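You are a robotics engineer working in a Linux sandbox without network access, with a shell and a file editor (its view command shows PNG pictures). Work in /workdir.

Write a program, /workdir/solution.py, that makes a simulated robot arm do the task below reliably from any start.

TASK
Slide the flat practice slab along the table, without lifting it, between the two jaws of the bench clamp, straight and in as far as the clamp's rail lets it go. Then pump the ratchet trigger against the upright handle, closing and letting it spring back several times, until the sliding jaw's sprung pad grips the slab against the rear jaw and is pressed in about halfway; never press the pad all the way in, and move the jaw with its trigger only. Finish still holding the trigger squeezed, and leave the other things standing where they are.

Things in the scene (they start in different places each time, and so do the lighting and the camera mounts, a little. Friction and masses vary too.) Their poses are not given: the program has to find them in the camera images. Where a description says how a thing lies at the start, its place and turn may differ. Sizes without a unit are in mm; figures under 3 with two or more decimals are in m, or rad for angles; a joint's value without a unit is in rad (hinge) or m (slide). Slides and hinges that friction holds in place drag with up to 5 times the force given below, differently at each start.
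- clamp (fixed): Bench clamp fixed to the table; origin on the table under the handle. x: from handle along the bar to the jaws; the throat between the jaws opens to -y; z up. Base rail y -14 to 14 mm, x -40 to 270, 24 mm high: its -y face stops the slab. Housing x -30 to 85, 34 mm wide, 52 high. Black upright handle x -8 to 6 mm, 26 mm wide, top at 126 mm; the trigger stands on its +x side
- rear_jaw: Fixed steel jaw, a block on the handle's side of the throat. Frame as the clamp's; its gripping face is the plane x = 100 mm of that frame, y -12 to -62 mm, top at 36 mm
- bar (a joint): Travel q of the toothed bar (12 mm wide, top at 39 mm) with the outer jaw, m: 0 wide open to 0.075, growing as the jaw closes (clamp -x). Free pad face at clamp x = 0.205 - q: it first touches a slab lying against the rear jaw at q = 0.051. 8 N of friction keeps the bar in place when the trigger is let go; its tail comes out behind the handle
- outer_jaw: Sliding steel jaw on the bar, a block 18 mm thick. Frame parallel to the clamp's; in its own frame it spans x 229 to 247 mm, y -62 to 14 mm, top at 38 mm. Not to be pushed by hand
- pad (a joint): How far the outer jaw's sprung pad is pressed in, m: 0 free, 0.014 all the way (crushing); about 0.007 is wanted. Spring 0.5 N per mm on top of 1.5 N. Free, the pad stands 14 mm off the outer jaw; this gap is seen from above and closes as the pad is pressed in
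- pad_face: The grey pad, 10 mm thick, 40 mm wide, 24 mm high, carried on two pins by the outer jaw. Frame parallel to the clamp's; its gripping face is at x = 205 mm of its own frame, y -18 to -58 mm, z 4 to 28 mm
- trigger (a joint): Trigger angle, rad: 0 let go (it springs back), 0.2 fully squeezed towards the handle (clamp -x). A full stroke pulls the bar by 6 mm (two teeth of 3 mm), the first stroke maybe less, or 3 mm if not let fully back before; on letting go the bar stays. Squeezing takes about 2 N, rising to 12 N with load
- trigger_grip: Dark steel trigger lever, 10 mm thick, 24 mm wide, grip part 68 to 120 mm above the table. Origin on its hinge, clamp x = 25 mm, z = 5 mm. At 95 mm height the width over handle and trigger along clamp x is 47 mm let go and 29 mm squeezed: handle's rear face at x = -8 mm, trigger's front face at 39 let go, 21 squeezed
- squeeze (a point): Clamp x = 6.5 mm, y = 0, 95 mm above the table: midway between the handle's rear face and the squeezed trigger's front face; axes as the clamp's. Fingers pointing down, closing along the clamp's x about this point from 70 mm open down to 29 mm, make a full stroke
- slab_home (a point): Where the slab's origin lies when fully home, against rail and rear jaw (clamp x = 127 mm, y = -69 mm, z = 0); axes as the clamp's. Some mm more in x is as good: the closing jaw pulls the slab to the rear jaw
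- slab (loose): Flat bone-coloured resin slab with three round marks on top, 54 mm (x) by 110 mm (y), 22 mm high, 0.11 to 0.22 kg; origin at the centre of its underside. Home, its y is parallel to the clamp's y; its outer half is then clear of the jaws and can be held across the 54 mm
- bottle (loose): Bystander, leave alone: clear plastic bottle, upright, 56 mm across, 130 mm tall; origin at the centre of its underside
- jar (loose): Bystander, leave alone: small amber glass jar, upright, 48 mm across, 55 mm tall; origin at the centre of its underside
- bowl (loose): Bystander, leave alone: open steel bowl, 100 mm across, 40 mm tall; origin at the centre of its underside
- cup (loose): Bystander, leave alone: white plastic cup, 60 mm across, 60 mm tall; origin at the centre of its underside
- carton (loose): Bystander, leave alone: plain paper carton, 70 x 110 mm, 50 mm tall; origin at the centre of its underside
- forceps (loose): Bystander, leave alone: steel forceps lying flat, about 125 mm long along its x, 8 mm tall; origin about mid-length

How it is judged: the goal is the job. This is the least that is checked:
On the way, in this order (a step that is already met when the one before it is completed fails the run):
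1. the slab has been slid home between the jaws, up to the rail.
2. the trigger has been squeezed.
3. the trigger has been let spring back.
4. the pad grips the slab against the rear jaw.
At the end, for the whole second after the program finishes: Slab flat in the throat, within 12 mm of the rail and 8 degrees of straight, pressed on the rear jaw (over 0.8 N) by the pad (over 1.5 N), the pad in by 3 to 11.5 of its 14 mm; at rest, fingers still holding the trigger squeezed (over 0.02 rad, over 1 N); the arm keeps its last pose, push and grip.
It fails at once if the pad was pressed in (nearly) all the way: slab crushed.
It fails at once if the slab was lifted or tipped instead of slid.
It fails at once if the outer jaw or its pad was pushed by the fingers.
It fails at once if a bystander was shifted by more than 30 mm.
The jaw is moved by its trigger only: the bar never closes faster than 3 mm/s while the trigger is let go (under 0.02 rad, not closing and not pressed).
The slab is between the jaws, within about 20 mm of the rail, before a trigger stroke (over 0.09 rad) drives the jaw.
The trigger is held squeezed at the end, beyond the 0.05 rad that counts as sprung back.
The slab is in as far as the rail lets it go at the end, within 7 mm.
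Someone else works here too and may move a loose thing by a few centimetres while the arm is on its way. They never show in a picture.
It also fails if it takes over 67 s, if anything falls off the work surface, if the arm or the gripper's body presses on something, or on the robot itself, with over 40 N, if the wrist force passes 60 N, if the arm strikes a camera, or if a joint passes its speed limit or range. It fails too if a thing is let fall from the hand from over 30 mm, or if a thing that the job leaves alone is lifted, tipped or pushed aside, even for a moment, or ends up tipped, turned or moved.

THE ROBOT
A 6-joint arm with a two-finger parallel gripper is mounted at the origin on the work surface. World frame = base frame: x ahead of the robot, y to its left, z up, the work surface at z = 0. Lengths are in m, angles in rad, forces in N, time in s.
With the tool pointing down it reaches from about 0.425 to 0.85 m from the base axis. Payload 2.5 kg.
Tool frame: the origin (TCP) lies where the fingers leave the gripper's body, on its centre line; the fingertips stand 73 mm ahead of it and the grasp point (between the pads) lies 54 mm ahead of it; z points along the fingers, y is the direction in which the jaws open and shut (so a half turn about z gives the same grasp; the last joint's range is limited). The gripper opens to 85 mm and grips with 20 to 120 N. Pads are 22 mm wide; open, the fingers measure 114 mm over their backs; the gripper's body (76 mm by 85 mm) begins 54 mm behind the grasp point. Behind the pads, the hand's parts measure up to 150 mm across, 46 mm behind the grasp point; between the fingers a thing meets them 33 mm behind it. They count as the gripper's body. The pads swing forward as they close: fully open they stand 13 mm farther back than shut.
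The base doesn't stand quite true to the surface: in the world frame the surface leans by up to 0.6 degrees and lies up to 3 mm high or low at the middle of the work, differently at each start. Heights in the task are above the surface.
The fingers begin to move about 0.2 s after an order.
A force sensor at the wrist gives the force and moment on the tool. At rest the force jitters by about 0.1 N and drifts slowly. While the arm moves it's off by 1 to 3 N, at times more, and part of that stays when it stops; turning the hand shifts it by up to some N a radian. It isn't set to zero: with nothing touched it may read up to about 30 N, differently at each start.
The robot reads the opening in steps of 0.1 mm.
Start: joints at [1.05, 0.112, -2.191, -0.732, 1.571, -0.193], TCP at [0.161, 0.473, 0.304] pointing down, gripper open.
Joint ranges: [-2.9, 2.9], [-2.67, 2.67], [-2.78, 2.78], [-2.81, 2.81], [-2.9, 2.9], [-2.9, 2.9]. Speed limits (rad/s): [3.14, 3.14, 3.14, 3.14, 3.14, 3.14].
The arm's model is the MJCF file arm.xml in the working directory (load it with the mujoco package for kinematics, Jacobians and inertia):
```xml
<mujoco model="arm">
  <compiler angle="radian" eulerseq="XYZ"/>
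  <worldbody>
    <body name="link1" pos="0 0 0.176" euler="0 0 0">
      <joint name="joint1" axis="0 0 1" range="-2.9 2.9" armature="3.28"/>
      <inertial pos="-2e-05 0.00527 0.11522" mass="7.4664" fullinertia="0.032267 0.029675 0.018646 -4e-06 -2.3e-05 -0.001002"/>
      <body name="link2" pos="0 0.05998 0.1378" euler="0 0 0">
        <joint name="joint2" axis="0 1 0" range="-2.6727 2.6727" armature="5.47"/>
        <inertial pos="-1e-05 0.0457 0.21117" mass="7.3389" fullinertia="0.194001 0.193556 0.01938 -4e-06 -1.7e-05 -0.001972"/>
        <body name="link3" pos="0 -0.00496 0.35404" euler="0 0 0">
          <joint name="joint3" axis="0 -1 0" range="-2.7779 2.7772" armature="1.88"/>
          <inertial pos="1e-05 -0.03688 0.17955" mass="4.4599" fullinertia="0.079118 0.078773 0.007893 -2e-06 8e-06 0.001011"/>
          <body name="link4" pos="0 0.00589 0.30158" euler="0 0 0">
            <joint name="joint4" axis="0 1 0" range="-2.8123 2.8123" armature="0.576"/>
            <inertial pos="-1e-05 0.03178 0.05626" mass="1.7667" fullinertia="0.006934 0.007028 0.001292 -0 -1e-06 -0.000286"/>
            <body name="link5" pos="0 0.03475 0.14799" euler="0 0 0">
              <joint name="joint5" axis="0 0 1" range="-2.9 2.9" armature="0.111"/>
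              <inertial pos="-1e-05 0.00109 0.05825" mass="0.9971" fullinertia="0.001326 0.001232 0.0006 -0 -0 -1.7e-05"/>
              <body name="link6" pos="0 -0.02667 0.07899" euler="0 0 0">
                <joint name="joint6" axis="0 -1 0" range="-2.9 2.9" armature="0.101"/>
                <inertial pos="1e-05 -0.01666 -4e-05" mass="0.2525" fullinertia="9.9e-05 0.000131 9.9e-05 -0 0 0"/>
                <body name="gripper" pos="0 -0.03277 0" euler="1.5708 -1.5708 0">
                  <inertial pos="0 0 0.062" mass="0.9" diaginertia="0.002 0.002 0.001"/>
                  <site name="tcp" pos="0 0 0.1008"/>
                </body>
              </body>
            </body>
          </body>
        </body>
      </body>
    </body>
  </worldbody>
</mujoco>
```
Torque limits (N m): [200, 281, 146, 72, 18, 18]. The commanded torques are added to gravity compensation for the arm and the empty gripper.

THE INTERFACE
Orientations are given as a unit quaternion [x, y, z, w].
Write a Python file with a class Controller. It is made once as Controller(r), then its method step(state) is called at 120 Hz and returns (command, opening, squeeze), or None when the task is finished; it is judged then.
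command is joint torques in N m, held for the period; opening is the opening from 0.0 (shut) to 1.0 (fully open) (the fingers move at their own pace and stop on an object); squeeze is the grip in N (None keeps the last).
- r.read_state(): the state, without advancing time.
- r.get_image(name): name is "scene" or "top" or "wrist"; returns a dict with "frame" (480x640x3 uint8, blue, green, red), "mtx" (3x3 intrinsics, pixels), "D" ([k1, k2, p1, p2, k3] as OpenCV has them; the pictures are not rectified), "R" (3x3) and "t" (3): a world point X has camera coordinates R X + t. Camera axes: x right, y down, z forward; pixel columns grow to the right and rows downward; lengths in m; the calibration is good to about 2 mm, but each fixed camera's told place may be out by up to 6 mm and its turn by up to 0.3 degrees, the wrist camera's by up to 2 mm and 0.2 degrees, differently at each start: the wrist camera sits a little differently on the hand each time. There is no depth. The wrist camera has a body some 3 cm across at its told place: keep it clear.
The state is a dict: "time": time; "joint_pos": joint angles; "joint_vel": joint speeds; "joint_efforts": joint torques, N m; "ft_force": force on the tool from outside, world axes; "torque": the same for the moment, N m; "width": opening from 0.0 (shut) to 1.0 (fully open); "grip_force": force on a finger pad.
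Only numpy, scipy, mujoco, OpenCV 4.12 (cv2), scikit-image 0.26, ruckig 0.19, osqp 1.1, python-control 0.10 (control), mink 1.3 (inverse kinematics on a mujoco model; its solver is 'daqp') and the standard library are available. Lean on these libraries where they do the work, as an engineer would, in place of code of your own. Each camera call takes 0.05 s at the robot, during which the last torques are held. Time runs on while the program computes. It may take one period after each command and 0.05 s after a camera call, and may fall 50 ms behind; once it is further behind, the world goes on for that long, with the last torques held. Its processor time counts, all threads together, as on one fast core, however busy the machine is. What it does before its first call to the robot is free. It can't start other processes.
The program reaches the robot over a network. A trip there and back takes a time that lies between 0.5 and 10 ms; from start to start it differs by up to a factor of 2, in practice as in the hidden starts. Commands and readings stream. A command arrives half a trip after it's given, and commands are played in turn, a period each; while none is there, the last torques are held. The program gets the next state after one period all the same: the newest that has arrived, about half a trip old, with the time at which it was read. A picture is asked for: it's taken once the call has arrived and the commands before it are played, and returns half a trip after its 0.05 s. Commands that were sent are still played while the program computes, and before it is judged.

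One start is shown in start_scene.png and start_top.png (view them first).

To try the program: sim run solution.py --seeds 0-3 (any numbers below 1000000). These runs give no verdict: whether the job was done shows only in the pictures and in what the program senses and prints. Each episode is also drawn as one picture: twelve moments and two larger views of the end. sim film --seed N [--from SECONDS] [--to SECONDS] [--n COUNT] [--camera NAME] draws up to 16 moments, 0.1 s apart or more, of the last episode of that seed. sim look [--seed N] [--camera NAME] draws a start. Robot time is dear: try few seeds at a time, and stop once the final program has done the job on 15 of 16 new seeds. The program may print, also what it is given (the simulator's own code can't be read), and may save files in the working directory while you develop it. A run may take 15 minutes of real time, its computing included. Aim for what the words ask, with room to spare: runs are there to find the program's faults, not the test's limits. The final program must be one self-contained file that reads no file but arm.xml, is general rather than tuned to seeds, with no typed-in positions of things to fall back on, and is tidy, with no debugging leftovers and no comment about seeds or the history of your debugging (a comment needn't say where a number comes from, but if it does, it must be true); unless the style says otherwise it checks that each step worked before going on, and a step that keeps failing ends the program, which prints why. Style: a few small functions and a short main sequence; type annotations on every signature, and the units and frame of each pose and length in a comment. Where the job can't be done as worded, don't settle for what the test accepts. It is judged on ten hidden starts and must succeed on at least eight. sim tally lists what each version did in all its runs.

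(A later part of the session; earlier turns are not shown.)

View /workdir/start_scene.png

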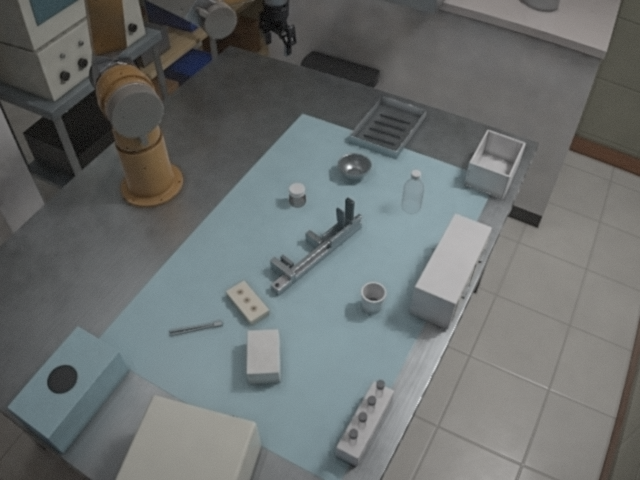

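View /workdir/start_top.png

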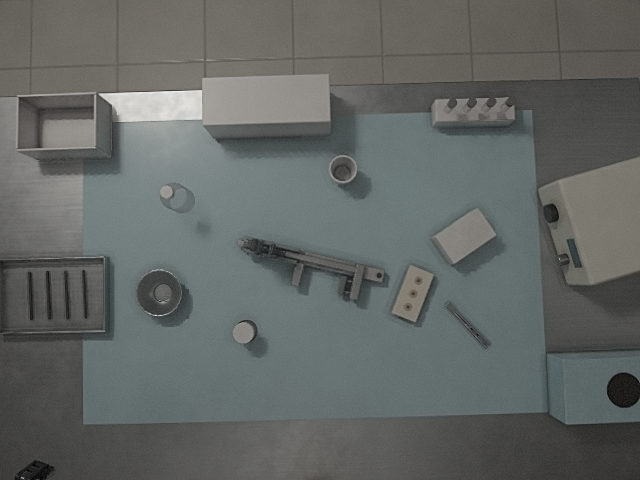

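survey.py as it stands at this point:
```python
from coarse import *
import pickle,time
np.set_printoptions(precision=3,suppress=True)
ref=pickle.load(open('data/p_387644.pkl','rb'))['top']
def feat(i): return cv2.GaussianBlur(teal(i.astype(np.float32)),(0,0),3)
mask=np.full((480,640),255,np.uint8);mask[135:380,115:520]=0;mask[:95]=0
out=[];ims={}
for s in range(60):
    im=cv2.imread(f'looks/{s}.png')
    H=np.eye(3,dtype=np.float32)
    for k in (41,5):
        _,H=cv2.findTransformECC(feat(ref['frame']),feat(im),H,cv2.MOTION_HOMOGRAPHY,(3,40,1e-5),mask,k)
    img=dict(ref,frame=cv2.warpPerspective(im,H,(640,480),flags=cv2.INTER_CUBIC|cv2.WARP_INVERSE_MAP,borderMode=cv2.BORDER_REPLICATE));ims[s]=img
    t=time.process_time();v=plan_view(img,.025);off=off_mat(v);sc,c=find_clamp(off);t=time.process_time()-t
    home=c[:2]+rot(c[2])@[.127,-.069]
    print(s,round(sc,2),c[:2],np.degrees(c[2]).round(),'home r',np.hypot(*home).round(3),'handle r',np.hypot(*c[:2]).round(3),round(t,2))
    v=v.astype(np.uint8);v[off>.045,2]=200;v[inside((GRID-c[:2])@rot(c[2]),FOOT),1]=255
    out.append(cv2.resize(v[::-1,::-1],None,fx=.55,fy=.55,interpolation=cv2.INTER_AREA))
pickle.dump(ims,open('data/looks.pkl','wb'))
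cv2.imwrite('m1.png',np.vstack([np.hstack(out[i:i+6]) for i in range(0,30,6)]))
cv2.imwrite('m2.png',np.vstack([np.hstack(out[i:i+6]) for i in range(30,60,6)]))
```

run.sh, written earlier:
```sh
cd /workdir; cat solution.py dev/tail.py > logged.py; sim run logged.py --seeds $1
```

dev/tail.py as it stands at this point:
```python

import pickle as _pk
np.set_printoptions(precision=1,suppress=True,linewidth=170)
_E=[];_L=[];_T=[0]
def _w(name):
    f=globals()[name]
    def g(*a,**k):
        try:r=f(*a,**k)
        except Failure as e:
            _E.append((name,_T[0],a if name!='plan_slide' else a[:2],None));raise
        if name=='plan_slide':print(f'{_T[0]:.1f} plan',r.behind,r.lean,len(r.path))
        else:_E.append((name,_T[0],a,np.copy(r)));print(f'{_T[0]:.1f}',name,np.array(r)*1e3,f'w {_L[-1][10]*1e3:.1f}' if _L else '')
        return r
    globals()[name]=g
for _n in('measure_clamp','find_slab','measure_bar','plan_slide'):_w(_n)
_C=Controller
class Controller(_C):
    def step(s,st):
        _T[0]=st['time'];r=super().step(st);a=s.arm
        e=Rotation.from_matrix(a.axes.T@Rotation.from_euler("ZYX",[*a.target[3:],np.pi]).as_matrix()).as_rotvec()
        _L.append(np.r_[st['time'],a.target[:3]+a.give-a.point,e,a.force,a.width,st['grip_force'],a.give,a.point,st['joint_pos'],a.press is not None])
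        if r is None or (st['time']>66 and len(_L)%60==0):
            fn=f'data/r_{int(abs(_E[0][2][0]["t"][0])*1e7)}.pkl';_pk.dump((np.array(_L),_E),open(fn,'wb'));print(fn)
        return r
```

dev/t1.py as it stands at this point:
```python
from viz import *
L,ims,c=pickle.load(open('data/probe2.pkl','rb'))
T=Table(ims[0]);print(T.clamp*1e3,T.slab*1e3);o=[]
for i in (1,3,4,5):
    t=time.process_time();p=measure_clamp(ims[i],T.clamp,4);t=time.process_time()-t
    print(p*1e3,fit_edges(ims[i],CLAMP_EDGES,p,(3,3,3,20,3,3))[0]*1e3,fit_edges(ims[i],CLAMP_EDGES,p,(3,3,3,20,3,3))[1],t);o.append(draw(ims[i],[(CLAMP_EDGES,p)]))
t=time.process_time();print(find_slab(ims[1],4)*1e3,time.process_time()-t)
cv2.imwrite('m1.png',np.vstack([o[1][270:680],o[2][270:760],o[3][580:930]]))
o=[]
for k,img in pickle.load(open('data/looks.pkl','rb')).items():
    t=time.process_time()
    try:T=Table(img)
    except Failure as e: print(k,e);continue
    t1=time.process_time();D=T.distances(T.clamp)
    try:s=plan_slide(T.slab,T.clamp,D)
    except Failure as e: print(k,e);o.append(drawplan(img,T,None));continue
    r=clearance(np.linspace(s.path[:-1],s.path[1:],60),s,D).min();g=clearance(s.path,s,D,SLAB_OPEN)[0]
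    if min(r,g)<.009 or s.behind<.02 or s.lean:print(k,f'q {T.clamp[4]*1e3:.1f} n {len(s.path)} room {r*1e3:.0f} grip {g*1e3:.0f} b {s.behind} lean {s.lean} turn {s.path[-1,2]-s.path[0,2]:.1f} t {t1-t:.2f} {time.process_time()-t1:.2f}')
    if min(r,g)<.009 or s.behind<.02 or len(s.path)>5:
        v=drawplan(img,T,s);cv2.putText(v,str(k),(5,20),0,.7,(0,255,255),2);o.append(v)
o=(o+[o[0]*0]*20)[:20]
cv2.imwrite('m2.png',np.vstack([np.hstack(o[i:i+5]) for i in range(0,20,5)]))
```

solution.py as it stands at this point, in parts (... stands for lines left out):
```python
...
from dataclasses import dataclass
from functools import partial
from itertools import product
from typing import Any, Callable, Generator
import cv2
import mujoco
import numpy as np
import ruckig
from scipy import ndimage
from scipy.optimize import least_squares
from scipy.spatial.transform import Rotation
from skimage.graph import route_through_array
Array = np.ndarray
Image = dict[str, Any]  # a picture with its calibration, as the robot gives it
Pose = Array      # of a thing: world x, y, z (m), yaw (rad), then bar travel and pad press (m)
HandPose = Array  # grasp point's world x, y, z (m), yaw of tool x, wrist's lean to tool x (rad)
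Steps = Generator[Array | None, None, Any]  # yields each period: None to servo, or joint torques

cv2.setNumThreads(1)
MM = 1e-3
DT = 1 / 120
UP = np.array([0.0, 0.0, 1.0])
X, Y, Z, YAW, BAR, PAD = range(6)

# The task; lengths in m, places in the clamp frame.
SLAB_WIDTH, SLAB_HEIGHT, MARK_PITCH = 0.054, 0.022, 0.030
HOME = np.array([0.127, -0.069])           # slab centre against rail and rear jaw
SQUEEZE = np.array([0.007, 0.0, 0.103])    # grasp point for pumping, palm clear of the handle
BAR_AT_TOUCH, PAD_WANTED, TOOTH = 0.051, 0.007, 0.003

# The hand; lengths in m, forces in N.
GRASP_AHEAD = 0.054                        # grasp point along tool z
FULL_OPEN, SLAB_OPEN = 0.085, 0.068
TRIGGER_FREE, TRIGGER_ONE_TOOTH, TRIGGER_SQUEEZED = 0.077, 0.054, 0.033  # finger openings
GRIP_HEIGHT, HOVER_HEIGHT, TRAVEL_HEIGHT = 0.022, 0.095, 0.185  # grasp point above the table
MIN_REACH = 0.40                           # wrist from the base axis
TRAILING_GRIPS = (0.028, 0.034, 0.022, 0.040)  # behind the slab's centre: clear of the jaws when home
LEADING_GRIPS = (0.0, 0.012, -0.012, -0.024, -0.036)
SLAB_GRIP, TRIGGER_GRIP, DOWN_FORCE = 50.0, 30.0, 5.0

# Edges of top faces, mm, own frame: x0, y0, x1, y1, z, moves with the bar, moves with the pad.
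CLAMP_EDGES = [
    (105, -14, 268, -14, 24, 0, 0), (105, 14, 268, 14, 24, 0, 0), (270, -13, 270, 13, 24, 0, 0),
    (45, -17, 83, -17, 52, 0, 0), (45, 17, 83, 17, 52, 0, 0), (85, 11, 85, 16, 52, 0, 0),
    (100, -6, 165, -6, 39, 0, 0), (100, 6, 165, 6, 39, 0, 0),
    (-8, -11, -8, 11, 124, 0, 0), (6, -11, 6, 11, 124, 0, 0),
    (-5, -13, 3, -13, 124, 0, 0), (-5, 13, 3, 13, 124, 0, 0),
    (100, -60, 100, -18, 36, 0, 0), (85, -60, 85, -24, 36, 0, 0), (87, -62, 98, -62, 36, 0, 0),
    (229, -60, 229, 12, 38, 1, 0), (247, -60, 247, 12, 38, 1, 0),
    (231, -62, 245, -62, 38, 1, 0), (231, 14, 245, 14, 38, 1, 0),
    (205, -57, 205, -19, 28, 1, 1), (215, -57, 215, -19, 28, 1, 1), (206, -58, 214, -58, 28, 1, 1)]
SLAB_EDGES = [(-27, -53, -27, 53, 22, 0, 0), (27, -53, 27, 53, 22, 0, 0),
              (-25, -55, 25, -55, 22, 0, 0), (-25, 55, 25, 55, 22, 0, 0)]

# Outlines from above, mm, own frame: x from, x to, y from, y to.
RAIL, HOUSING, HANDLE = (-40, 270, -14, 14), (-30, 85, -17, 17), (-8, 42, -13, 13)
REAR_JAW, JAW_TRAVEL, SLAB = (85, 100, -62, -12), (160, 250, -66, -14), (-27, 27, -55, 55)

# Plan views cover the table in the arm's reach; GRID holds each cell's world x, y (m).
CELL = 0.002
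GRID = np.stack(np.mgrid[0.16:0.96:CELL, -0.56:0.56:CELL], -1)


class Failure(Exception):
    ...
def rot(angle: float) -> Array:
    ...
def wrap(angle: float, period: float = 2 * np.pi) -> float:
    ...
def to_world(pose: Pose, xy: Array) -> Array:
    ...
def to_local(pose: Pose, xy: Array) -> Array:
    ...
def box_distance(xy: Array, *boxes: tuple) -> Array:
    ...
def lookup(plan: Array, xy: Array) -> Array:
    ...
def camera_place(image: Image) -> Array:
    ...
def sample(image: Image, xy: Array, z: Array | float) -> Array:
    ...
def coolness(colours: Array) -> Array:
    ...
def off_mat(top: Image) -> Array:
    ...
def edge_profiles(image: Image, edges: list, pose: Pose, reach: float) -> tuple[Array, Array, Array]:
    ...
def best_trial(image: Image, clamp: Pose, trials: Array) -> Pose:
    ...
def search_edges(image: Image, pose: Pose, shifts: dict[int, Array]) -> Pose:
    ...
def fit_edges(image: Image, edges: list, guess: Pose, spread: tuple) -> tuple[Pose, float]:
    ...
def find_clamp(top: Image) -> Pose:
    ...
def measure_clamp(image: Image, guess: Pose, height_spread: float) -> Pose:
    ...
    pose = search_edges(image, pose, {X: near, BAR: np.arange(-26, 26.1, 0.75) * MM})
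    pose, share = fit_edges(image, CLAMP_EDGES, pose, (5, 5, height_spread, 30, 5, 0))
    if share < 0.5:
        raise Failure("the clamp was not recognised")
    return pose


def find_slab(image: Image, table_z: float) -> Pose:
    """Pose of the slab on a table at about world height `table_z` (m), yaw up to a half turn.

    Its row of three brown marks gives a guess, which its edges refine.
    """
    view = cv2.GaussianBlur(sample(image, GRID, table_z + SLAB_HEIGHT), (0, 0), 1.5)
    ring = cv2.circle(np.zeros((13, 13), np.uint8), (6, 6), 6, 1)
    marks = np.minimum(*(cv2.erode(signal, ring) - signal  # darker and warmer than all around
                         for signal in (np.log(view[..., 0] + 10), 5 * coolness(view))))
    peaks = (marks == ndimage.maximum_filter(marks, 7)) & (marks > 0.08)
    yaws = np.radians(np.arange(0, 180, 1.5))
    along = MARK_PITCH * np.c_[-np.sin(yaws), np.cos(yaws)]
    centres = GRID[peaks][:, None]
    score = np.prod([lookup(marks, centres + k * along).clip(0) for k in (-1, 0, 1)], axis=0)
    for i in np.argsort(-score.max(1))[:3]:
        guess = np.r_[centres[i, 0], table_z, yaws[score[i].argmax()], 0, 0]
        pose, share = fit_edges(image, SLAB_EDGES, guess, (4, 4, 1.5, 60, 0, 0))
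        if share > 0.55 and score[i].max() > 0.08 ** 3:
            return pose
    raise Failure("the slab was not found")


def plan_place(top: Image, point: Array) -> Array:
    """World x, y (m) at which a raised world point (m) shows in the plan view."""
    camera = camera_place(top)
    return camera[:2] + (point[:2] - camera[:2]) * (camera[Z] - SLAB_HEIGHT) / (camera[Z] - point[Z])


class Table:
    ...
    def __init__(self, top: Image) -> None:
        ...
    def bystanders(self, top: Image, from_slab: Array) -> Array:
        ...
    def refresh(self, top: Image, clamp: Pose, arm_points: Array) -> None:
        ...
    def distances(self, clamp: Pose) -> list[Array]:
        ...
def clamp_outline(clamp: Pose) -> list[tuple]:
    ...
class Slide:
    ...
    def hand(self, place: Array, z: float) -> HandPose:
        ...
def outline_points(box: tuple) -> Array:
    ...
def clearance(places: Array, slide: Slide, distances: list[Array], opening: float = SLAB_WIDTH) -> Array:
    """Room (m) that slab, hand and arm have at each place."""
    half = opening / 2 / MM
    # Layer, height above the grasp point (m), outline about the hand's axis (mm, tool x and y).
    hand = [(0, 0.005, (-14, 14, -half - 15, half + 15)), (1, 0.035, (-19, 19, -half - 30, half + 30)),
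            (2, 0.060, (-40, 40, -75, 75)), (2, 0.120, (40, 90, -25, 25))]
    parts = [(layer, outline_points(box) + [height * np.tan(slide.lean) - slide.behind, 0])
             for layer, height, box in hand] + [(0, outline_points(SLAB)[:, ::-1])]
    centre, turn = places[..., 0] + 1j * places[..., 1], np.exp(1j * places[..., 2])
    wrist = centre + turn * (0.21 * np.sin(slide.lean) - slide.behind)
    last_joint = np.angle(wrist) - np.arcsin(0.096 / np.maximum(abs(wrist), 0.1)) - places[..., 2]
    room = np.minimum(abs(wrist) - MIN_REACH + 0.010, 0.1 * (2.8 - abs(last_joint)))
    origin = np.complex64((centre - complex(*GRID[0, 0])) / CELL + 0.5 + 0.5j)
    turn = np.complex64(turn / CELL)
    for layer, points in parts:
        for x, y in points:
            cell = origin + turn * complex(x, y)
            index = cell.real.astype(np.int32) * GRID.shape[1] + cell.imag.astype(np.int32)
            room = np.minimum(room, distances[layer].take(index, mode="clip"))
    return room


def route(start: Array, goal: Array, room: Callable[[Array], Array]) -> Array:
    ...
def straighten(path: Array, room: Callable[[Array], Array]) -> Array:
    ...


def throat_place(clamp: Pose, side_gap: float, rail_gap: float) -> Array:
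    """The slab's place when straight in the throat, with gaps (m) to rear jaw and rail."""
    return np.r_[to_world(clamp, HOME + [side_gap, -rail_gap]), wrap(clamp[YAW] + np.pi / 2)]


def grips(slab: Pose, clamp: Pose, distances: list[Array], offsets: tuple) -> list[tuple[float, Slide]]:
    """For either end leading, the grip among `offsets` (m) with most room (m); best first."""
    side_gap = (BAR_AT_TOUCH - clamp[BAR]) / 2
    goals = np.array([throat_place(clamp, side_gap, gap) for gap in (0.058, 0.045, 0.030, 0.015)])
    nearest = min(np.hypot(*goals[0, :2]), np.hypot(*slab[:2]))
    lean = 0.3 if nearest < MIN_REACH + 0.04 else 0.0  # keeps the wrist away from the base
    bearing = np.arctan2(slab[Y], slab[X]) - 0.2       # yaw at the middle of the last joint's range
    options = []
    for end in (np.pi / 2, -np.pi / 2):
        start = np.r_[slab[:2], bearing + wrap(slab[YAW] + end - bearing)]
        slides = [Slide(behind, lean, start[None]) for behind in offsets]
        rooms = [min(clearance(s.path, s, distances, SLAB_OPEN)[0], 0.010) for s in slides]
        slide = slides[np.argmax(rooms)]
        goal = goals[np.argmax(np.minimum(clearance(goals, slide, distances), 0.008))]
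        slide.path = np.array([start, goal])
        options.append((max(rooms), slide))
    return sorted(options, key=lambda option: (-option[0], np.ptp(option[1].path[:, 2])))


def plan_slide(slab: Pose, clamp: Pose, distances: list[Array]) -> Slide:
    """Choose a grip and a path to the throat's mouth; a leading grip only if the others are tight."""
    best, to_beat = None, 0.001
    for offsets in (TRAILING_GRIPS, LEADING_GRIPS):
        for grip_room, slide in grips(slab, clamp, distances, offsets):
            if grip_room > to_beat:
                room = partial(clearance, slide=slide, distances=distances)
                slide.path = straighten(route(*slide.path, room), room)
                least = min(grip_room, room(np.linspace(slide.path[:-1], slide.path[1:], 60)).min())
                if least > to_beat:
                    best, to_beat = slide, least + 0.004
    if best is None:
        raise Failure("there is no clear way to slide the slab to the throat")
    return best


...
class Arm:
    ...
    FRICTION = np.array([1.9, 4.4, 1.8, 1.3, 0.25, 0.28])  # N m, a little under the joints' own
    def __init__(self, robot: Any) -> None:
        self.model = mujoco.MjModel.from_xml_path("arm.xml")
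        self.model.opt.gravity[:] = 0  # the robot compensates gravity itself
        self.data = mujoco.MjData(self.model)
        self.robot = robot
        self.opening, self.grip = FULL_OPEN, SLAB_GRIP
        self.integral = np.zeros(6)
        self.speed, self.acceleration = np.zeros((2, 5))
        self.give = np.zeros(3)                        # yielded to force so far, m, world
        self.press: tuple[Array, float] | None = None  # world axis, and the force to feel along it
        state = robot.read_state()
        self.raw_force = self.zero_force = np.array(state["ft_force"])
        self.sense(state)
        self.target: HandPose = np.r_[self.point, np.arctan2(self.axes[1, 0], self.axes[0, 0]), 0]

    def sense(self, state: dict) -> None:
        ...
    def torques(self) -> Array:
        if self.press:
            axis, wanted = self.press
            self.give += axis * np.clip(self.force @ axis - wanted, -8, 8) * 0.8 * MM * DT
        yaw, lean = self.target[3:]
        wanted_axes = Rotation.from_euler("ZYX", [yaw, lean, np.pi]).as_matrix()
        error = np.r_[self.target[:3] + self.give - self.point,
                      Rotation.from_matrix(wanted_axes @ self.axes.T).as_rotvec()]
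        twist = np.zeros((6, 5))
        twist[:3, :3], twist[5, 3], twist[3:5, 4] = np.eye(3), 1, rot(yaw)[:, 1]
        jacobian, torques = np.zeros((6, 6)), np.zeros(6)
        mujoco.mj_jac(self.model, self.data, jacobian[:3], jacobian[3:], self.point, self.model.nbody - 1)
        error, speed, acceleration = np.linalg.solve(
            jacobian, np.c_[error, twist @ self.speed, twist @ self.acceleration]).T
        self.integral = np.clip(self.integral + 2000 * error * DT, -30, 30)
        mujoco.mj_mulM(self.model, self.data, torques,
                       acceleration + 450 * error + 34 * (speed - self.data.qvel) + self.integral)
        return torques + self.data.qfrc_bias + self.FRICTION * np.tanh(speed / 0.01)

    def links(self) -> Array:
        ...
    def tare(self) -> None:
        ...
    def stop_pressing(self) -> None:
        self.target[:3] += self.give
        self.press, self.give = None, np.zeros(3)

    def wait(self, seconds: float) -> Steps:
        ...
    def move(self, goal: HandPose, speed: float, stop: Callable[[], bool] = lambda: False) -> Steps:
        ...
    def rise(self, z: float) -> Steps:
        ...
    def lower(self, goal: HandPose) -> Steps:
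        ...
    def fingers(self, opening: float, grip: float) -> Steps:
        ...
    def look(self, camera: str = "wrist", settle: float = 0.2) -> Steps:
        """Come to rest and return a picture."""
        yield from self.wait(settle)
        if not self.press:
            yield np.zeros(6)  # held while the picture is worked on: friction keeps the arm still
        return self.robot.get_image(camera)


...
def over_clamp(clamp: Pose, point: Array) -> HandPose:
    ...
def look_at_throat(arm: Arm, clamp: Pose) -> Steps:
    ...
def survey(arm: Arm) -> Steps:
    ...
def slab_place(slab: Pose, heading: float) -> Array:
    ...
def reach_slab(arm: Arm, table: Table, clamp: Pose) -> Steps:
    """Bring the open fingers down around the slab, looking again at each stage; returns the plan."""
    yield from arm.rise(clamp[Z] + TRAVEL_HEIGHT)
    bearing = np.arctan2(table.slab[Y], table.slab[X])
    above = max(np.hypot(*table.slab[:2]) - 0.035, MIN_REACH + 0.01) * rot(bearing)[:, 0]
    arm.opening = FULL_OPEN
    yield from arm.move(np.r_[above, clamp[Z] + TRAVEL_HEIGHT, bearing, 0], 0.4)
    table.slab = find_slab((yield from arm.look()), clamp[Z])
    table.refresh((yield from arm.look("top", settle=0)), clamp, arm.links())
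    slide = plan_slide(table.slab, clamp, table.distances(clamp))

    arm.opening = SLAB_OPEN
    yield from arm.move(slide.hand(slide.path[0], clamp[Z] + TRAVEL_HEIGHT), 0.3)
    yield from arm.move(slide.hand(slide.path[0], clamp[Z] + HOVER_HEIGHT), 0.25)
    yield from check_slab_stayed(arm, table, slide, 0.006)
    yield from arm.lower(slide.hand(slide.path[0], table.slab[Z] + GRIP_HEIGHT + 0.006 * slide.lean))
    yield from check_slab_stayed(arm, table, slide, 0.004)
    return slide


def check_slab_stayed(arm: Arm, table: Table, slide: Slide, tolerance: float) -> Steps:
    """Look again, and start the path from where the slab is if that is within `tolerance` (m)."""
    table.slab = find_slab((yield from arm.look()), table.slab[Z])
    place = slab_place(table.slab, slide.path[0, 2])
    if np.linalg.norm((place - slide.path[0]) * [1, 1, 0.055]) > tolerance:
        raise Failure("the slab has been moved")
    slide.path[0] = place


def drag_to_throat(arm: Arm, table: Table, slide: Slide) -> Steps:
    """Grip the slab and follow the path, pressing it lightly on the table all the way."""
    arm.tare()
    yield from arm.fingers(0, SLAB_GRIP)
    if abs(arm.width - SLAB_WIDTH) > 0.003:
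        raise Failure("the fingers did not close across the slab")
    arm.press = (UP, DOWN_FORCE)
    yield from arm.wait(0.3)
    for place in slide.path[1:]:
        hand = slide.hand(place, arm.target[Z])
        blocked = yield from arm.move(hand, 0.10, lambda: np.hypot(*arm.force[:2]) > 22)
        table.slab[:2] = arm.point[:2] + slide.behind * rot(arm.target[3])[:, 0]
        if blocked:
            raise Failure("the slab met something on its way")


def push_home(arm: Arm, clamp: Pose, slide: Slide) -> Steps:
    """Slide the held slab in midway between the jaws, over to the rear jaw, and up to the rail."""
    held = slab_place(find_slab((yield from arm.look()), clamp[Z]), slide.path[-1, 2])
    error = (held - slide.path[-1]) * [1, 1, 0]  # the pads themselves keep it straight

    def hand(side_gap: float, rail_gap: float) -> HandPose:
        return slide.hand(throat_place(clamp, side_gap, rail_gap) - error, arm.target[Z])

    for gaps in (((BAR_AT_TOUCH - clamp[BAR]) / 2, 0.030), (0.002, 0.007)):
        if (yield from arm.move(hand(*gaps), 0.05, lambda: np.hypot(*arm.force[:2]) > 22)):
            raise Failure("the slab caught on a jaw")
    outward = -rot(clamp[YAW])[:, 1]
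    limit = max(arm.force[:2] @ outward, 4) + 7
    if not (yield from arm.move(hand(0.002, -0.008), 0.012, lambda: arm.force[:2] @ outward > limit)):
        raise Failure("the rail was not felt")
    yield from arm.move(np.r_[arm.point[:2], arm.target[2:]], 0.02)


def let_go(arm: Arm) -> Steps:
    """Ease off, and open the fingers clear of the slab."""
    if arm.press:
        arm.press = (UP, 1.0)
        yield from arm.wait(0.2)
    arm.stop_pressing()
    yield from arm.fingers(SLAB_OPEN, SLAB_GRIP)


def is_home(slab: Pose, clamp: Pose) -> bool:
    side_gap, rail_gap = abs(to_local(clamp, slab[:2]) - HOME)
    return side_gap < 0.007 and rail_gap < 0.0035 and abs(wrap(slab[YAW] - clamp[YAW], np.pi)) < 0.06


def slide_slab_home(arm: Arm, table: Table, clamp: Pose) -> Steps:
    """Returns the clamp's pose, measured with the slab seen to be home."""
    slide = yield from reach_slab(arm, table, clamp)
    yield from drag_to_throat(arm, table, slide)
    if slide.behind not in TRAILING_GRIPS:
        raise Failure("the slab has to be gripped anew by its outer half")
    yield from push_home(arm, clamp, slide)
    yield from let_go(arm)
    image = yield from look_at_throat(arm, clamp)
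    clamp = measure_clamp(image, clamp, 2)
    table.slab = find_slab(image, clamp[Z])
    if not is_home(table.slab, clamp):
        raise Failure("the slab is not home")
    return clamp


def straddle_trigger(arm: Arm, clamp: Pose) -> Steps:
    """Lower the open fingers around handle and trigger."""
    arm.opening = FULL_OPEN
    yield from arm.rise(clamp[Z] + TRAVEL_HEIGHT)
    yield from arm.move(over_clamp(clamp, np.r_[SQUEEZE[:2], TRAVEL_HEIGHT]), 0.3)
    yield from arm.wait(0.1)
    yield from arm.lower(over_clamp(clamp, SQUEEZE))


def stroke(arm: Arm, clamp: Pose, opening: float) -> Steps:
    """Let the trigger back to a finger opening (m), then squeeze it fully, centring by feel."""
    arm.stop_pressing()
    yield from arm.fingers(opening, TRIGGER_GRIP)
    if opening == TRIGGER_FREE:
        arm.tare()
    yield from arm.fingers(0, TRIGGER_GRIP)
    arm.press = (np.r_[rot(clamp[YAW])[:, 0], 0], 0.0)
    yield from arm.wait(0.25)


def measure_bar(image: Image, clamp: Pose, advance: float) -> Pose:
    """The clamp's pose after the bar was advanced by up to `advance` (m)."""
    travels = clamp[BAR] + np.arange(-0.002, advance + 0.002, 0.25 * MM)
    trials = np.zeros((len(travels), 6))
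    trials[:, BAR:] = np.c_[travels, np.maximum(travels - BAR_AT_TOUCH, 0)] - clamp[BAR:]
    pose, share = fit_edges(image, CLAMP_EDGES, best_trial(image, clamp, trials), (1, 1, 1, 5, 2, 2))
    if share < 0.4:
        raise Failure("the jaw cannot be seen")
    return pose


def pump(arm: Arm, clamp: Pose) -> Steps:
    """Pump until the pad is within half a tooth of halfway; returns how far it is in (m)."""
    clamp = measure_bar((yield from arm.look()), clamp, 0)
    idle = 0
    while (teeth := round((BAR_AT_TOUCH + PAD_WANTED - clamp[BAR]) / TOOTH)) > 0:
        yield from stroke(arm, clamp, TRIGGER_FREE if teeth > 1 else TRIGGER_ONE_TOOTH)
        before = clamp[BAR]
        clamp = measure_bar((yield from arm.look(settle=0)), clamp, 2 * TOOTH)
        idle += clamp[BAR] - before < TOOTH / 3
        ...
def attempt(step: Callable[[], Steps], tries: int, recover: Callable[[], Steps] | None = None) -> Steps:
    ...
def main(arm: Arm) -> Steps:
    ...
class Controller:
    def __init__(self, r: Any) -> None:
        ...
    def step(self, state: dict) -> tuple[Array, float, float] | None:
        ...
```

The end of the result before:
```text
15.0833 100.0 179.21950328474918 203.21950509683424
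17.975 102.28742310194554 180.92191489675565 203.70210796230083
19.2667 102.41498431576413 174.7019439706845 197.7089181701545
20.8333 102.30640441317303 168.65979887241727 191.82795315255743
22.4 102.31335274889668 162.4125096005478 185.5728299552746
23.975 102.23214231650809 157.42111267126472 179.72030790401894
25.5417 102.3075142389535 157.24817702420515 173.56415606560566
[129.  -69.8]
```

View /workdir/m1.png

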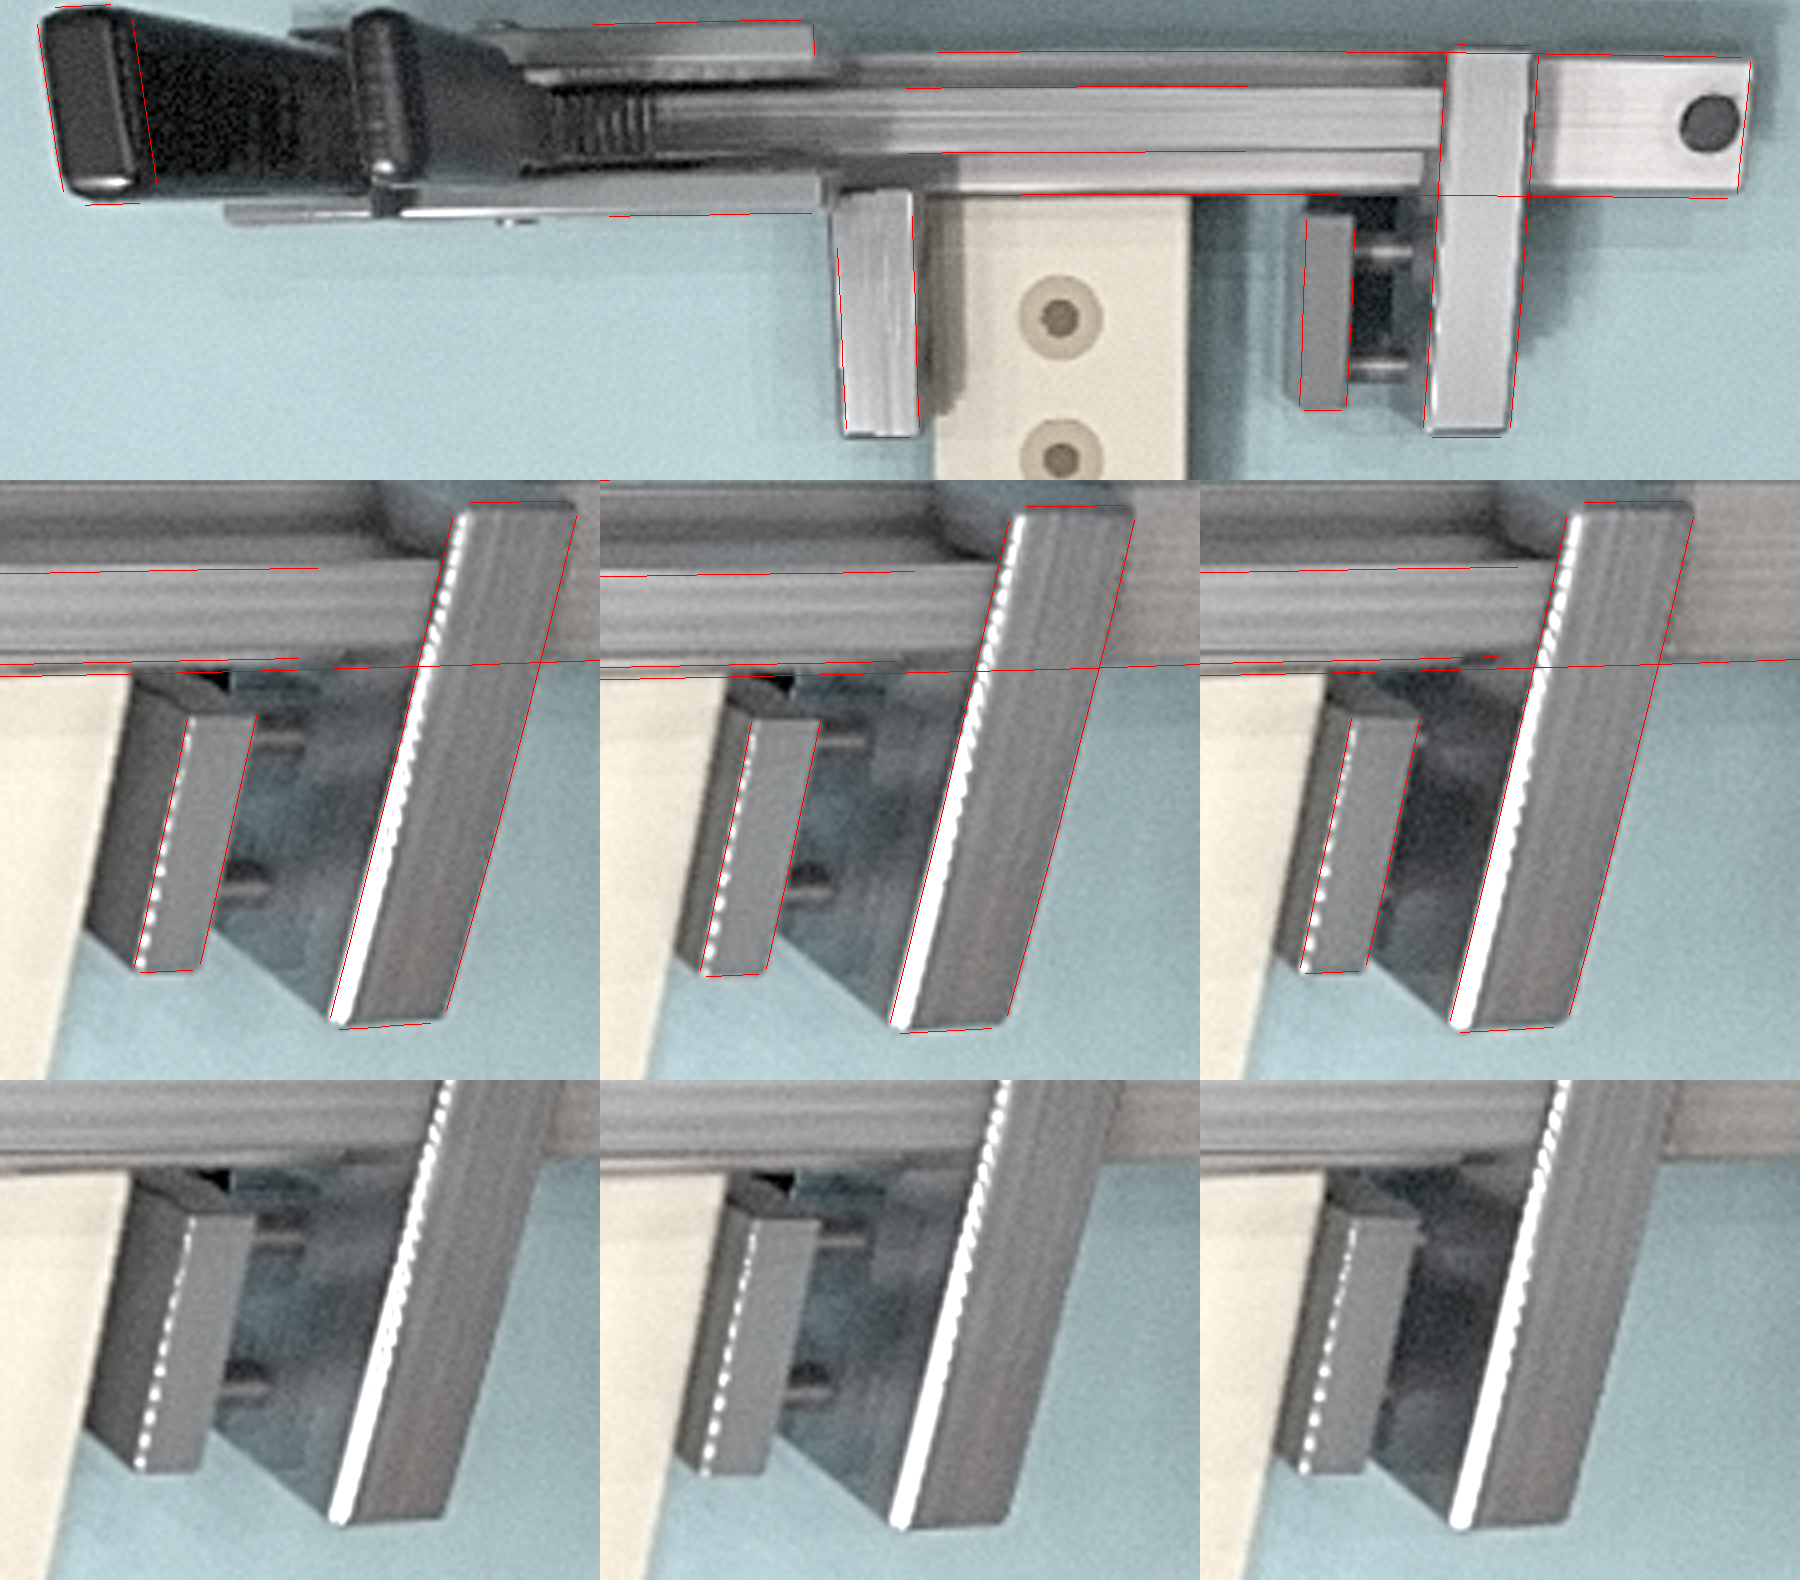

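```bash
cd /workdir; python - <<'E'
s=open('solution.py').read()
def R(a,b):
    global s
    assert a in s,a
    s=s.replace(a,b)
def F(a,b,new):
    global s
    i=s.index(a);j=s.index(b,i);s=s[:i]+new+s[j:]
F("    (100, -60, 100, -18","    (205, -57",'''    (99.5, -60, 99.5, -18, 35.5, 0, 0), (83, -60, 83, -24, 35.5, 0, 0), (86, -61.5, 97, -61.5, 35.5, 0, 0),
    (229.5, -60, 229.5, 12, 37.5, 1, 0), (246.5, -60, 246.5, 12, 37.5, 1, 0),
    (231, -61.5, 245, -61.5, 37.5, 1, 0), (231, 13.5, 245, 13.5, 37.5, 1, 0),
''')
R("moves with the pad.\n","moves with the pad.\n# The jaws' edges are rounded, so they are set in by half a millimetre.\n")
R("(85, 100, -62, -12)","(82, 100, -62, -12)")
R("UP = np.array([0.0, 0.0, 1.0])\n","")
R("(-19, 19, -half - 30","(-15, 15, -half - 30")
# marks
F("def find_slab","    peaks = (marks",'''def mark_strength(image: Image, table_z: float) -> Array:
    """Plan view of how much darker and warmer than all around a spot on a slab's top would be."""
    view = cv2.GaussianBlur(sample(image, GRID, table_z + SLAB_HEIGHT), (0, 0), 1.5)
    ring = cv2.circle(np.zeros((13, 13), np.uint8), (6, 6), 6, 1)
    return np.minimum(*(cv2.erode(signal, ring) - signal
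                        for signal in (np.log(view[..., 0] + 10), 5 * coolness(view))))


def find_slab(image: Image, table_z: float) -> Pose:
    """Pose of the slab on a table at about world height `table_z` (m), yaw up to a half turn.

    Its row of three brown marks gives a guess, which its edges refine.
    """
    marks = mark_strength(image, table_z)
''')
R(".clip(0) for k in",".clip(0.02) for k in")
R("def plan_place(",'''def check_slab_at_rail(image: Image, clamp: Pose) -> None:
    """From over the trigger the hand hides much of the slab, but not its innermost mark."""
    nearby = HOME + [0, MARK_PITCH] + np.stack(np.mgrid[-4:9, -4:5], -1) * MM
    if lookup(mark_strength(image, clamp[Z]), to_world(clamp, nearby)).max() < 0.05:
        raise Failure("the slab is no longer at the rail")


def plan_place(''')
# planning
F("def grips(","    bearing = np.arctan2(slab",'''def grips(slab: Pose, goals: Array, distances: list[Array], offsets: tuple,
          lean: float) -> list[tuple[float, Slide]]:
    """For either end leading, the grip among `offsets` (m) with most room (m); best first.

    Each is bound for the first of the goal places that has room for it.
    """
''')
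R("- 0.2       # yaw","- 0.2  # yaw")
F("    best, to_beat = None","            if grip_room >",'''    side_gap = (BAR_AT_TOUCH - clamp[BAR]) / 2
    goals = np.array([throat_place(clamp, side_gap, gap) for gap in (0.058, 0.045, 0.030, 0.015)])
    near_base = min(np.hypot(*goals[0, :2]), np.hypot(*slab[:2])) < MIN_REACH + 0.04
    best, to_beat = None, 0.001
    for offsets, lean in product((TRAILING_GRIPS, LEADING_GRIPS), [LEAN] if near_base else [0.0, LEAN]):
        for grip_room, slide in grips(slab, goals, distances, offsets, lean):
''')
R("TRAILING_GRIPS = (","LEAN = 0.3                                 # rad; takes the wrist away from the base or a bystander\nTRAILING_GRIPS = (")
# arm
F("        self.give = np.zeros(3) ","        state = robot",'''        self.pressing: float | None = None  # force to keep on the table, N
        self.give = 0.0                     # height added to the target to keep that force, m
        self.integrating = True
''')
F("        if self.press:\n","        yaw, lean",'''        if self.pressing:
            self.give += np.clip(self.force[Z] - self.pressing, -8, 8) * 0.8 * MM * DT
''')
R("self.target[:3] + self.give -","self.target[:3] + [0, 0, self.give] -")
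R("        self.integral = np.clip(","        if self.integrating:\n            self.integral = np.clip(")
R('''        self.target[:3] += self.give
        self.press, self.give = None, np.zeros(3)''','''        self.target[Z] += self.give
        self.pressing, self.give = None, 0.0''')
R("if not self.press:","if not self.pressing:")
R("arm.press = (UP, DOWN_FORCE)","arm.pressing = DOWN_FORCE")
R("    if arm.press:\n        arm.press = (UP, 1.0)","    if arm.pressing:\n        arm.pressing = 1.0")
R("arm.fingers(SLAB_OPEN, SLAB_GRIP)","arm.fingers(max(arm.opening, SLAB_OPEN), SLAB_GRIP)")
F("    yield from check_slab_stayed(arm, table, slide, 0.006)","def drag_to",'''    table.slab = find_slab((yield from arm.look()), table.slab[Z])
    restart_path(slide, table.slab)
    yield from arm.lower(slide.hand(slide.path[0], table.slab[Z] + GRIP_HEIGHT + 0.006 * slide.lean))
    slab, share = fit_edges((yield from arm.look()), SLAB_EDGES, table.slab, (2, 2, 1, 30, 0, 0))
    if share < 0.4:
        raise Failure("the slab is not between the fingers")
    restart_path(slide, slab)
    return slide


def restart_path(slide: Slide, slab: Pose) -> None:
    """Start the path from where the slab is now, if that is within a few millimetres of the plan."""
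    place = slab_place(slab, slide.path[0, 2])
    if np.linalg.norm((place - slide.path[0]) * [1, 1, 0.055]) > 0.005:
        raise Failure("the slab has been moved")
    slide.path[0] = place


''')
R("for gaps in (((BAR_AT_TOUCH - clamp[BAR]) / 2, 0.030), (0.002, 0.007)):","for gaps in (((BAR_AT_TOUCH - clamp[BAR]) / 2, 0.015), (0.0025, 0.005)):")
R("max(arm.force[:2] @ outward, 4) + 7","max(arm.force[:2] @ outward, 2) + 6")
R("hand(0.002, -0.008), 0.012","hand(0.0025, -0.008), 0.008")
F("def slide_slab_home","    yield from push_home",'''def slide_slab_home(arm: Arm, table: Table, clamp: Pose) -> Steps:
    """Returns the clamp's pose, measured with the slab seen to be home."""
    for _ in range(2):
        slide = yield from reach_slab(arm, table, clamp)
        yield from drag_to_throat(arm, table, slide)
        if slide.behind in TRAILING_GRIPS:
            break
        yield from let_go(arm)
    else:
        raise Failure("there is no room to grip the slab's outer half")
''')
F("def straddle_trigger","def measure_bar",'''def straddle_trigger(arm: Arm, clamp: Pose) -> Steps:
    """Lower the open fingers around handle and trigger; returns the clamp's pose seen from there."""
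    arm.opening = FULL_OPEN
    yield from arm.move(over_clamp(clamp, np.r_[SQUEEZE[:2], TRAVEL_HEIGHT]), 0.3)
    yield from arm.wait(0.1)
    yield from arm.lower(over_clamp(clamp, SQUEEZE))
    image = yield from arm.look()
    clamp = measure_bar(image, clamp, 0)
    check_slab_at_rail(image, clamp)
    return clamp


def load_clamp(arm: Arm, table: Table, clamp: Pose) -> Steps:
    """Slab home and fingers around the trigger, starting over if need be; returns the clamp's pose."""
    for tries_left in reversed(range(4)):
        try:
            return (yield from straddle_trigger(arm, (yield from slide_slab_home(arm, table, clamp))))
        except Failure as failure:
            if not tries_left:
                raise
            print(f"Trying again: {failure}.")
        yield from let_go(arm)


def stroke(arm: Arm, opening: float) -> Steps:
    """Let the trigger back to a finger opening (m), then squeeze it fully, harder if it sticks."""
    yield from arm.fingers(opening, TRIGGER_GRIP)
    for grip in (TRIGGER_GRIP, 1.5 * TRIGGER_GRIP):
        yield from arm.fingers(0, grip)
        if abs(arm.width - TRIGGER_SQUEEZED) < 0.004:
            return
    raise Failure(f"the fingers stopped {arm.width / MM:.0f} mm apart, not on the squeezed trigger")


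''')
R("0.077, 0.054, 0.033","0.077, 0.054, 0.028")
F("def pump","class Controller",'''def pad_depth(clamp: Pose) -> float:
    """How far the pad is in (m; negative before it touches), by the bar's travel and by its gap."""
    by_bar = clamp[BAR] - BAR_AT_TOUCH
    if abs(max(by_bar, 0) - clamp[PAD]) > 0.004:
        raise Failure("the pad's gap does not agree with the bar's travel")
    return (by_bar + clamp[PAD]) / 2 if by_bar > 0 else by_bar


def pump(arm: Arm, clamp: Pose) -> Steps:
    """Pump until the pad is within half a tooth of halfway; returns the clamp's pose."""
    arm.integrating = False  # the hand must yield to the fixed handle
    idle_strokes = 0
    while (teeth := round((PAD_WANTED - pad_depth(clamp)) / TOOTH)) > 0:
        yield from stroke(arm, TRIGGER_FREE if teeth > 1 else TRIGGER_ONE_TOOTH)
        before = clamp[BAR]
        clamp = measure_bar((yield from arm.look(settle=0.05)), clamp, 2 * TOOTH)
        idle_strokes += clamp[BAR] - before < TOOTH / 3
        if idle_strokes > 1:
            raise Failure("the trigger does not drive the jaw")
    return clamp


def main(arm: Arm) -> Steps:
    table, clamp = yield from survey(arm)
    clamp = yield from load_clamp(arm, table, clamp)
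    clamp = yield from pump(arm, clamp)
    check_slab_at_rail((yield from arm.look()), clamp)
    yield from arm.wait(0.3)
    print(f"Done: the pad is in by {pad_depth(clamp) / MM:.1f} mm and the trigger is held.")


''')
open('solution.py','w').write(s)
t=open('dev/tail.py').read()
t=t.replace("+a.give-","+[0,0,a.give]-").replace("a.give,a.point","0,0,a.give,a.point").replace("a.press is","a.pressing is")
open('dev/tail.py','w').write(t)
E
sed -i 's/find_slab(ims\[1\],4)/find_slab(ims[1],0)/' dev/t1.py; python dev/t1.py; sh dev/run.sh 1,12,32
```

```text
[  662.     24.7    -0.  -1865.7    27.8    -0. ] [ 459.8   53.8    0.2 1541.3    0.     0. ]
[  661.2    23.7    -5.  -1859.9    25.5    -0. ] [  661.5    23.5    -7.7 -1857.2    23.4    -1.2] 0.7662337662337663 0.12019855000000002
[  660.3    26.2     0.8 -1862.3    26.6     0. ] [  660.3    26.3     0.9 -1862.2    26.6     0.1] 0.8571428571428571 0.10827896199999998
[  659.9    26.1     0.6 -1858.3    26.9     0. ] [  659.8    26.1     0.9 -1857.8    27.1     0.5] 0.7792207792207793 0.13981168599999982
[  658.8    25.     -0.8 -1858.9    26.8     0. ] [  659.     25.     -0.4 -1859.9    27.1     0.5] 0.8831168831168831 0.11460295700000023
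[ 457.6   52.9    3.1 1541.7    0.     0. ] 0.06887782300000023
2 q 22.5 n 2 room 17 grip 75 b 0.028 lean 0.3 turn -0.5 t 0.41 0.21
4 q 32.9 n 6 room 11 grip 15 b 0.028 lean 0.3 turn -1.1 t 0.37 0.32
5 q 18.9 n 5 room 16 grip 39 b 0.028 lean 0.3 turn 1.4 t 0.37 0.31
8 q 21.9 n 3 room 8 grip 15 b 0.028 lean 0.3 turn 1.0 t 0.41 0.23
12 q 33.7 n 7 room 7 grip 20 b 0.028 lean 0.3 turn 0.6 t 0.41 0.31
21 q 35.6 n 2 room 13 grip 50 b 0.028 lean 0.3 turn -0.8 t 0.44 0.22
27 q 23.5 n 3 room 18 grip 60 b 0.028 lean 0.3 turn 0.6 t 0.41 0.21
28 there is no clear way to slide the slab to the throat
29 q 18.4 n 4 room 10 grip 51 b 0.028 lean 0.3 turn 1.5 t 0.42 0.31
30 q 25.0 n 2 room 11 grip 30 b 0.028 lean 0.3 turn -0.4 t 0.40 0.19
32 q 33.0 n 2 room 14 grip 15 b -0.024 lean 0.0 turn -0.1 t 0.39 0.22
34 q 27.4 n 4 room 10 grip 67 b 0.028 lean 0.3 turn -0.5 t 0.41 0.26
40 there is no clear way to slide the slab to the throat
43 q 25.4 n 2 room 16 grip 30 b 0.028 lean 0.3 turn -1.5 t 0.40 0.21
53 q 35.6 n 2 room 12 grip 57 b 0.028 lean 0.3 turn -0.7 t 0.44 0.22
58 q 26.1 n 5 room 5 grip 76 b 0.028 lean 0.0 turn -1.3 t 0.39 2.69
seed 1: ran (37.48 s, 0.89 s of it while the program computed)
  peaks (forces smoothed over 0.04 s; joint_speed as a share of its limit): {'wrist_N': 26.89, 'joint_speed': 0.52}
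  printed:
    0.0 measure_clamp [  687.8    47.2    -0.  -1301.8    29.2     0. ] w 85.0
    0.0 find_slab [ 539.9 -202.3   -0.  1526.6    0.     0. ] w 85.0
    2.2 measure_clamp [  690.8    43.2    -3.1 -1307.2    26.6     0. ] w 85.0
    3.3 find_slab [ 542.3 -208.    -0.2 1530.6    0.     0. ] w 85.0
    3.4 plan 0.028 0.0 2
    6.9 find_slab [ 543.4 -211.    -0.3 1530.5    0.     0. ] w 68.0
    Trying again: the slab was not found.
    16.0 find_slab [ 604.1 -122.8   -0.8 1823.6    0.     0. ] w 85.0
    16.1 plan 0.028 0.0 2
    18.0 find_slab [ 603.5 -123.2   -0.4 1824.2    0.     0. ] w 68.0
    Trying again: the slab was not found.
    23.6 find_slab [ 604.3 -123.    -0.9 1823.2    0.     0. ] w 85.0
    23.6 plan 0.028 0.0 2
    25.6 find_slab [ 603.7 -123.4   -0.3 1822.4    0.     0. ] w 68.0
    Trying again: the slab was not found.
    31.1 find_slab [ 604.3 -122.8   -1.  1821.4    0.     0. ] w 85.0
    31.2 plan 0.028 0.0 2
    33.1 find_slab [ 603.8 -123.2   -0.7 1821.     0.     0. ] w 68.0
    Stopped: the slab was not found.
    data/r_515226.pkl
seed 12: ran (28.32 s, 0.49 s of it while the program computed)
  peaks (forces smoothed over 0.04 s; joint_speed as a share of its limit): {'wrist_N': 28.56, 'joint_speed': 0.45}
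  printed:
    0.0 measure_clamp [  526.9   154.5    -0.  -1765.4    34.1     0. ] w 85.0
    0.0 find_slab [ 506.6 -231.2    0.1  750.9    0.     0. ] w 85.0
    1.9 measure_clamp [  528.1   149.7     0.2 -1765.     33.3     0. ] w 85.0
    3.4 find_slab [ 508.  -237.5    2.3  751.8    0.     0. ] w 85.0
    3.4 plan 0.028 0.3 4
    5.6 find_slab [ 508.2 -238.3    1.7  750.5    0.     0. ] w 68.0
    12.6 find_slab [ 376.5   40.9   -0.2 1376.2    0.     0. ] w 52.4
    18.4 measure_clamp [  527.8   149.6     0.3 -1763.4    33.4     0. ] w 68.0
    18.4 find_slab [ 435.5   36.6    0.1 1372.7    0.     0. ] w 68.0
    21.3 measure_bar [  526.8   149.8    -0.9 -1763.     31.1    -0.2] w 85.0
    22.4 measure_bar [  526.4   149.6    -1.3 -1763.2    37.2     0.3] w 27.8
    23.7 measure_bar [  526.6   149.5    -1.3 -1763.7    42.9    -0.1] w 27.8
    25.1 measure_bar [  526.5   149.1    -1.3 -1763.1    49.1     0.2] w 27.9
    26.4 measure_bar [  526.6   148.4    -1.1 -1763.8    56.6     6.9] w 27.9
    Done: the pad is in by 6.3 mm and the trigger is held.
    data/r_248867.pkl
seed 32: ran (38.46 s, 1.04 s of it while the program computed)
  peaks (forces smoothed over 0.04 s; joint_speed as a share of its limit): {'wrist_N': 24.08, 'joint_speed': 0.46}
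  printed:
    0.0 measure_clamp [  662.5   188.2    -0.  -1678.3    32.9     0. ] w 85.0
    0.0 find_slab [ 466.5   92.6    0.1 1524.5    0.     0. ] w 85.0
    1.9 measure_clamp [  662.2   180.      0.5 -1676.4    32.1     0. ] w 85.0
    3.1 find_slab [ 466.1   83.9    0.9 1522.9    0.     0. ] w 85.0
    3.1 plan -0.024 0.0 2
    5.0 find_slab [ 466.    84.     1.1 1523.1    0.     0. ] w 68.0
    10.9 find_slab [ 521.4   58.1    0.9 1466.9    0.     0. ] w 85.0
    11.0 plan 0.028 0.0 2
    12.7 find_slab [ 521.5   58.     0.9 1467.4    0.     0. ] w 68.0
    Trying again: the slab was not found.
    18.0 find_slab [ 521.4   57.9    1.  1463.8    0.     0. ] w 85.0
    18.1 plan 0.028 0.0 2
    19.8 find_slab [ 521.4   57.8    1.  1463.1    0.     0. ] w 68.0
    Trying again: the slab was not found.
    25.1 find_slab [ 521.3   57.9    0.8 1459.4    0.     0. ] w 85.0
    25.2 plan 0.028 0.0 2
    27.0 find_slab [ 521.3   57.8    1.  1460.1    0.     0. ] w 68.0
    Trying again: the slab was not found.
    32.4 find_slab [ 521.3   57.8    0.9 1464.2    0.     0. ] w 85.0
    32.4 plan 0.028 0.0 2
    34.2 find_slab [ 521.3   57.8    1.  1463.3    0.     0. ] w 68.0
    Stopped: the slab was not found.
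    data/r_14061.pkl
seed 1 drawn, picture: /workdir/pics/film_6_1.png
seed 12 drawn, picture: /workdir/pics/film_6_12.png
seed 32 drawn, picture: /workdir/pics/film_6_32.png
3 run
```

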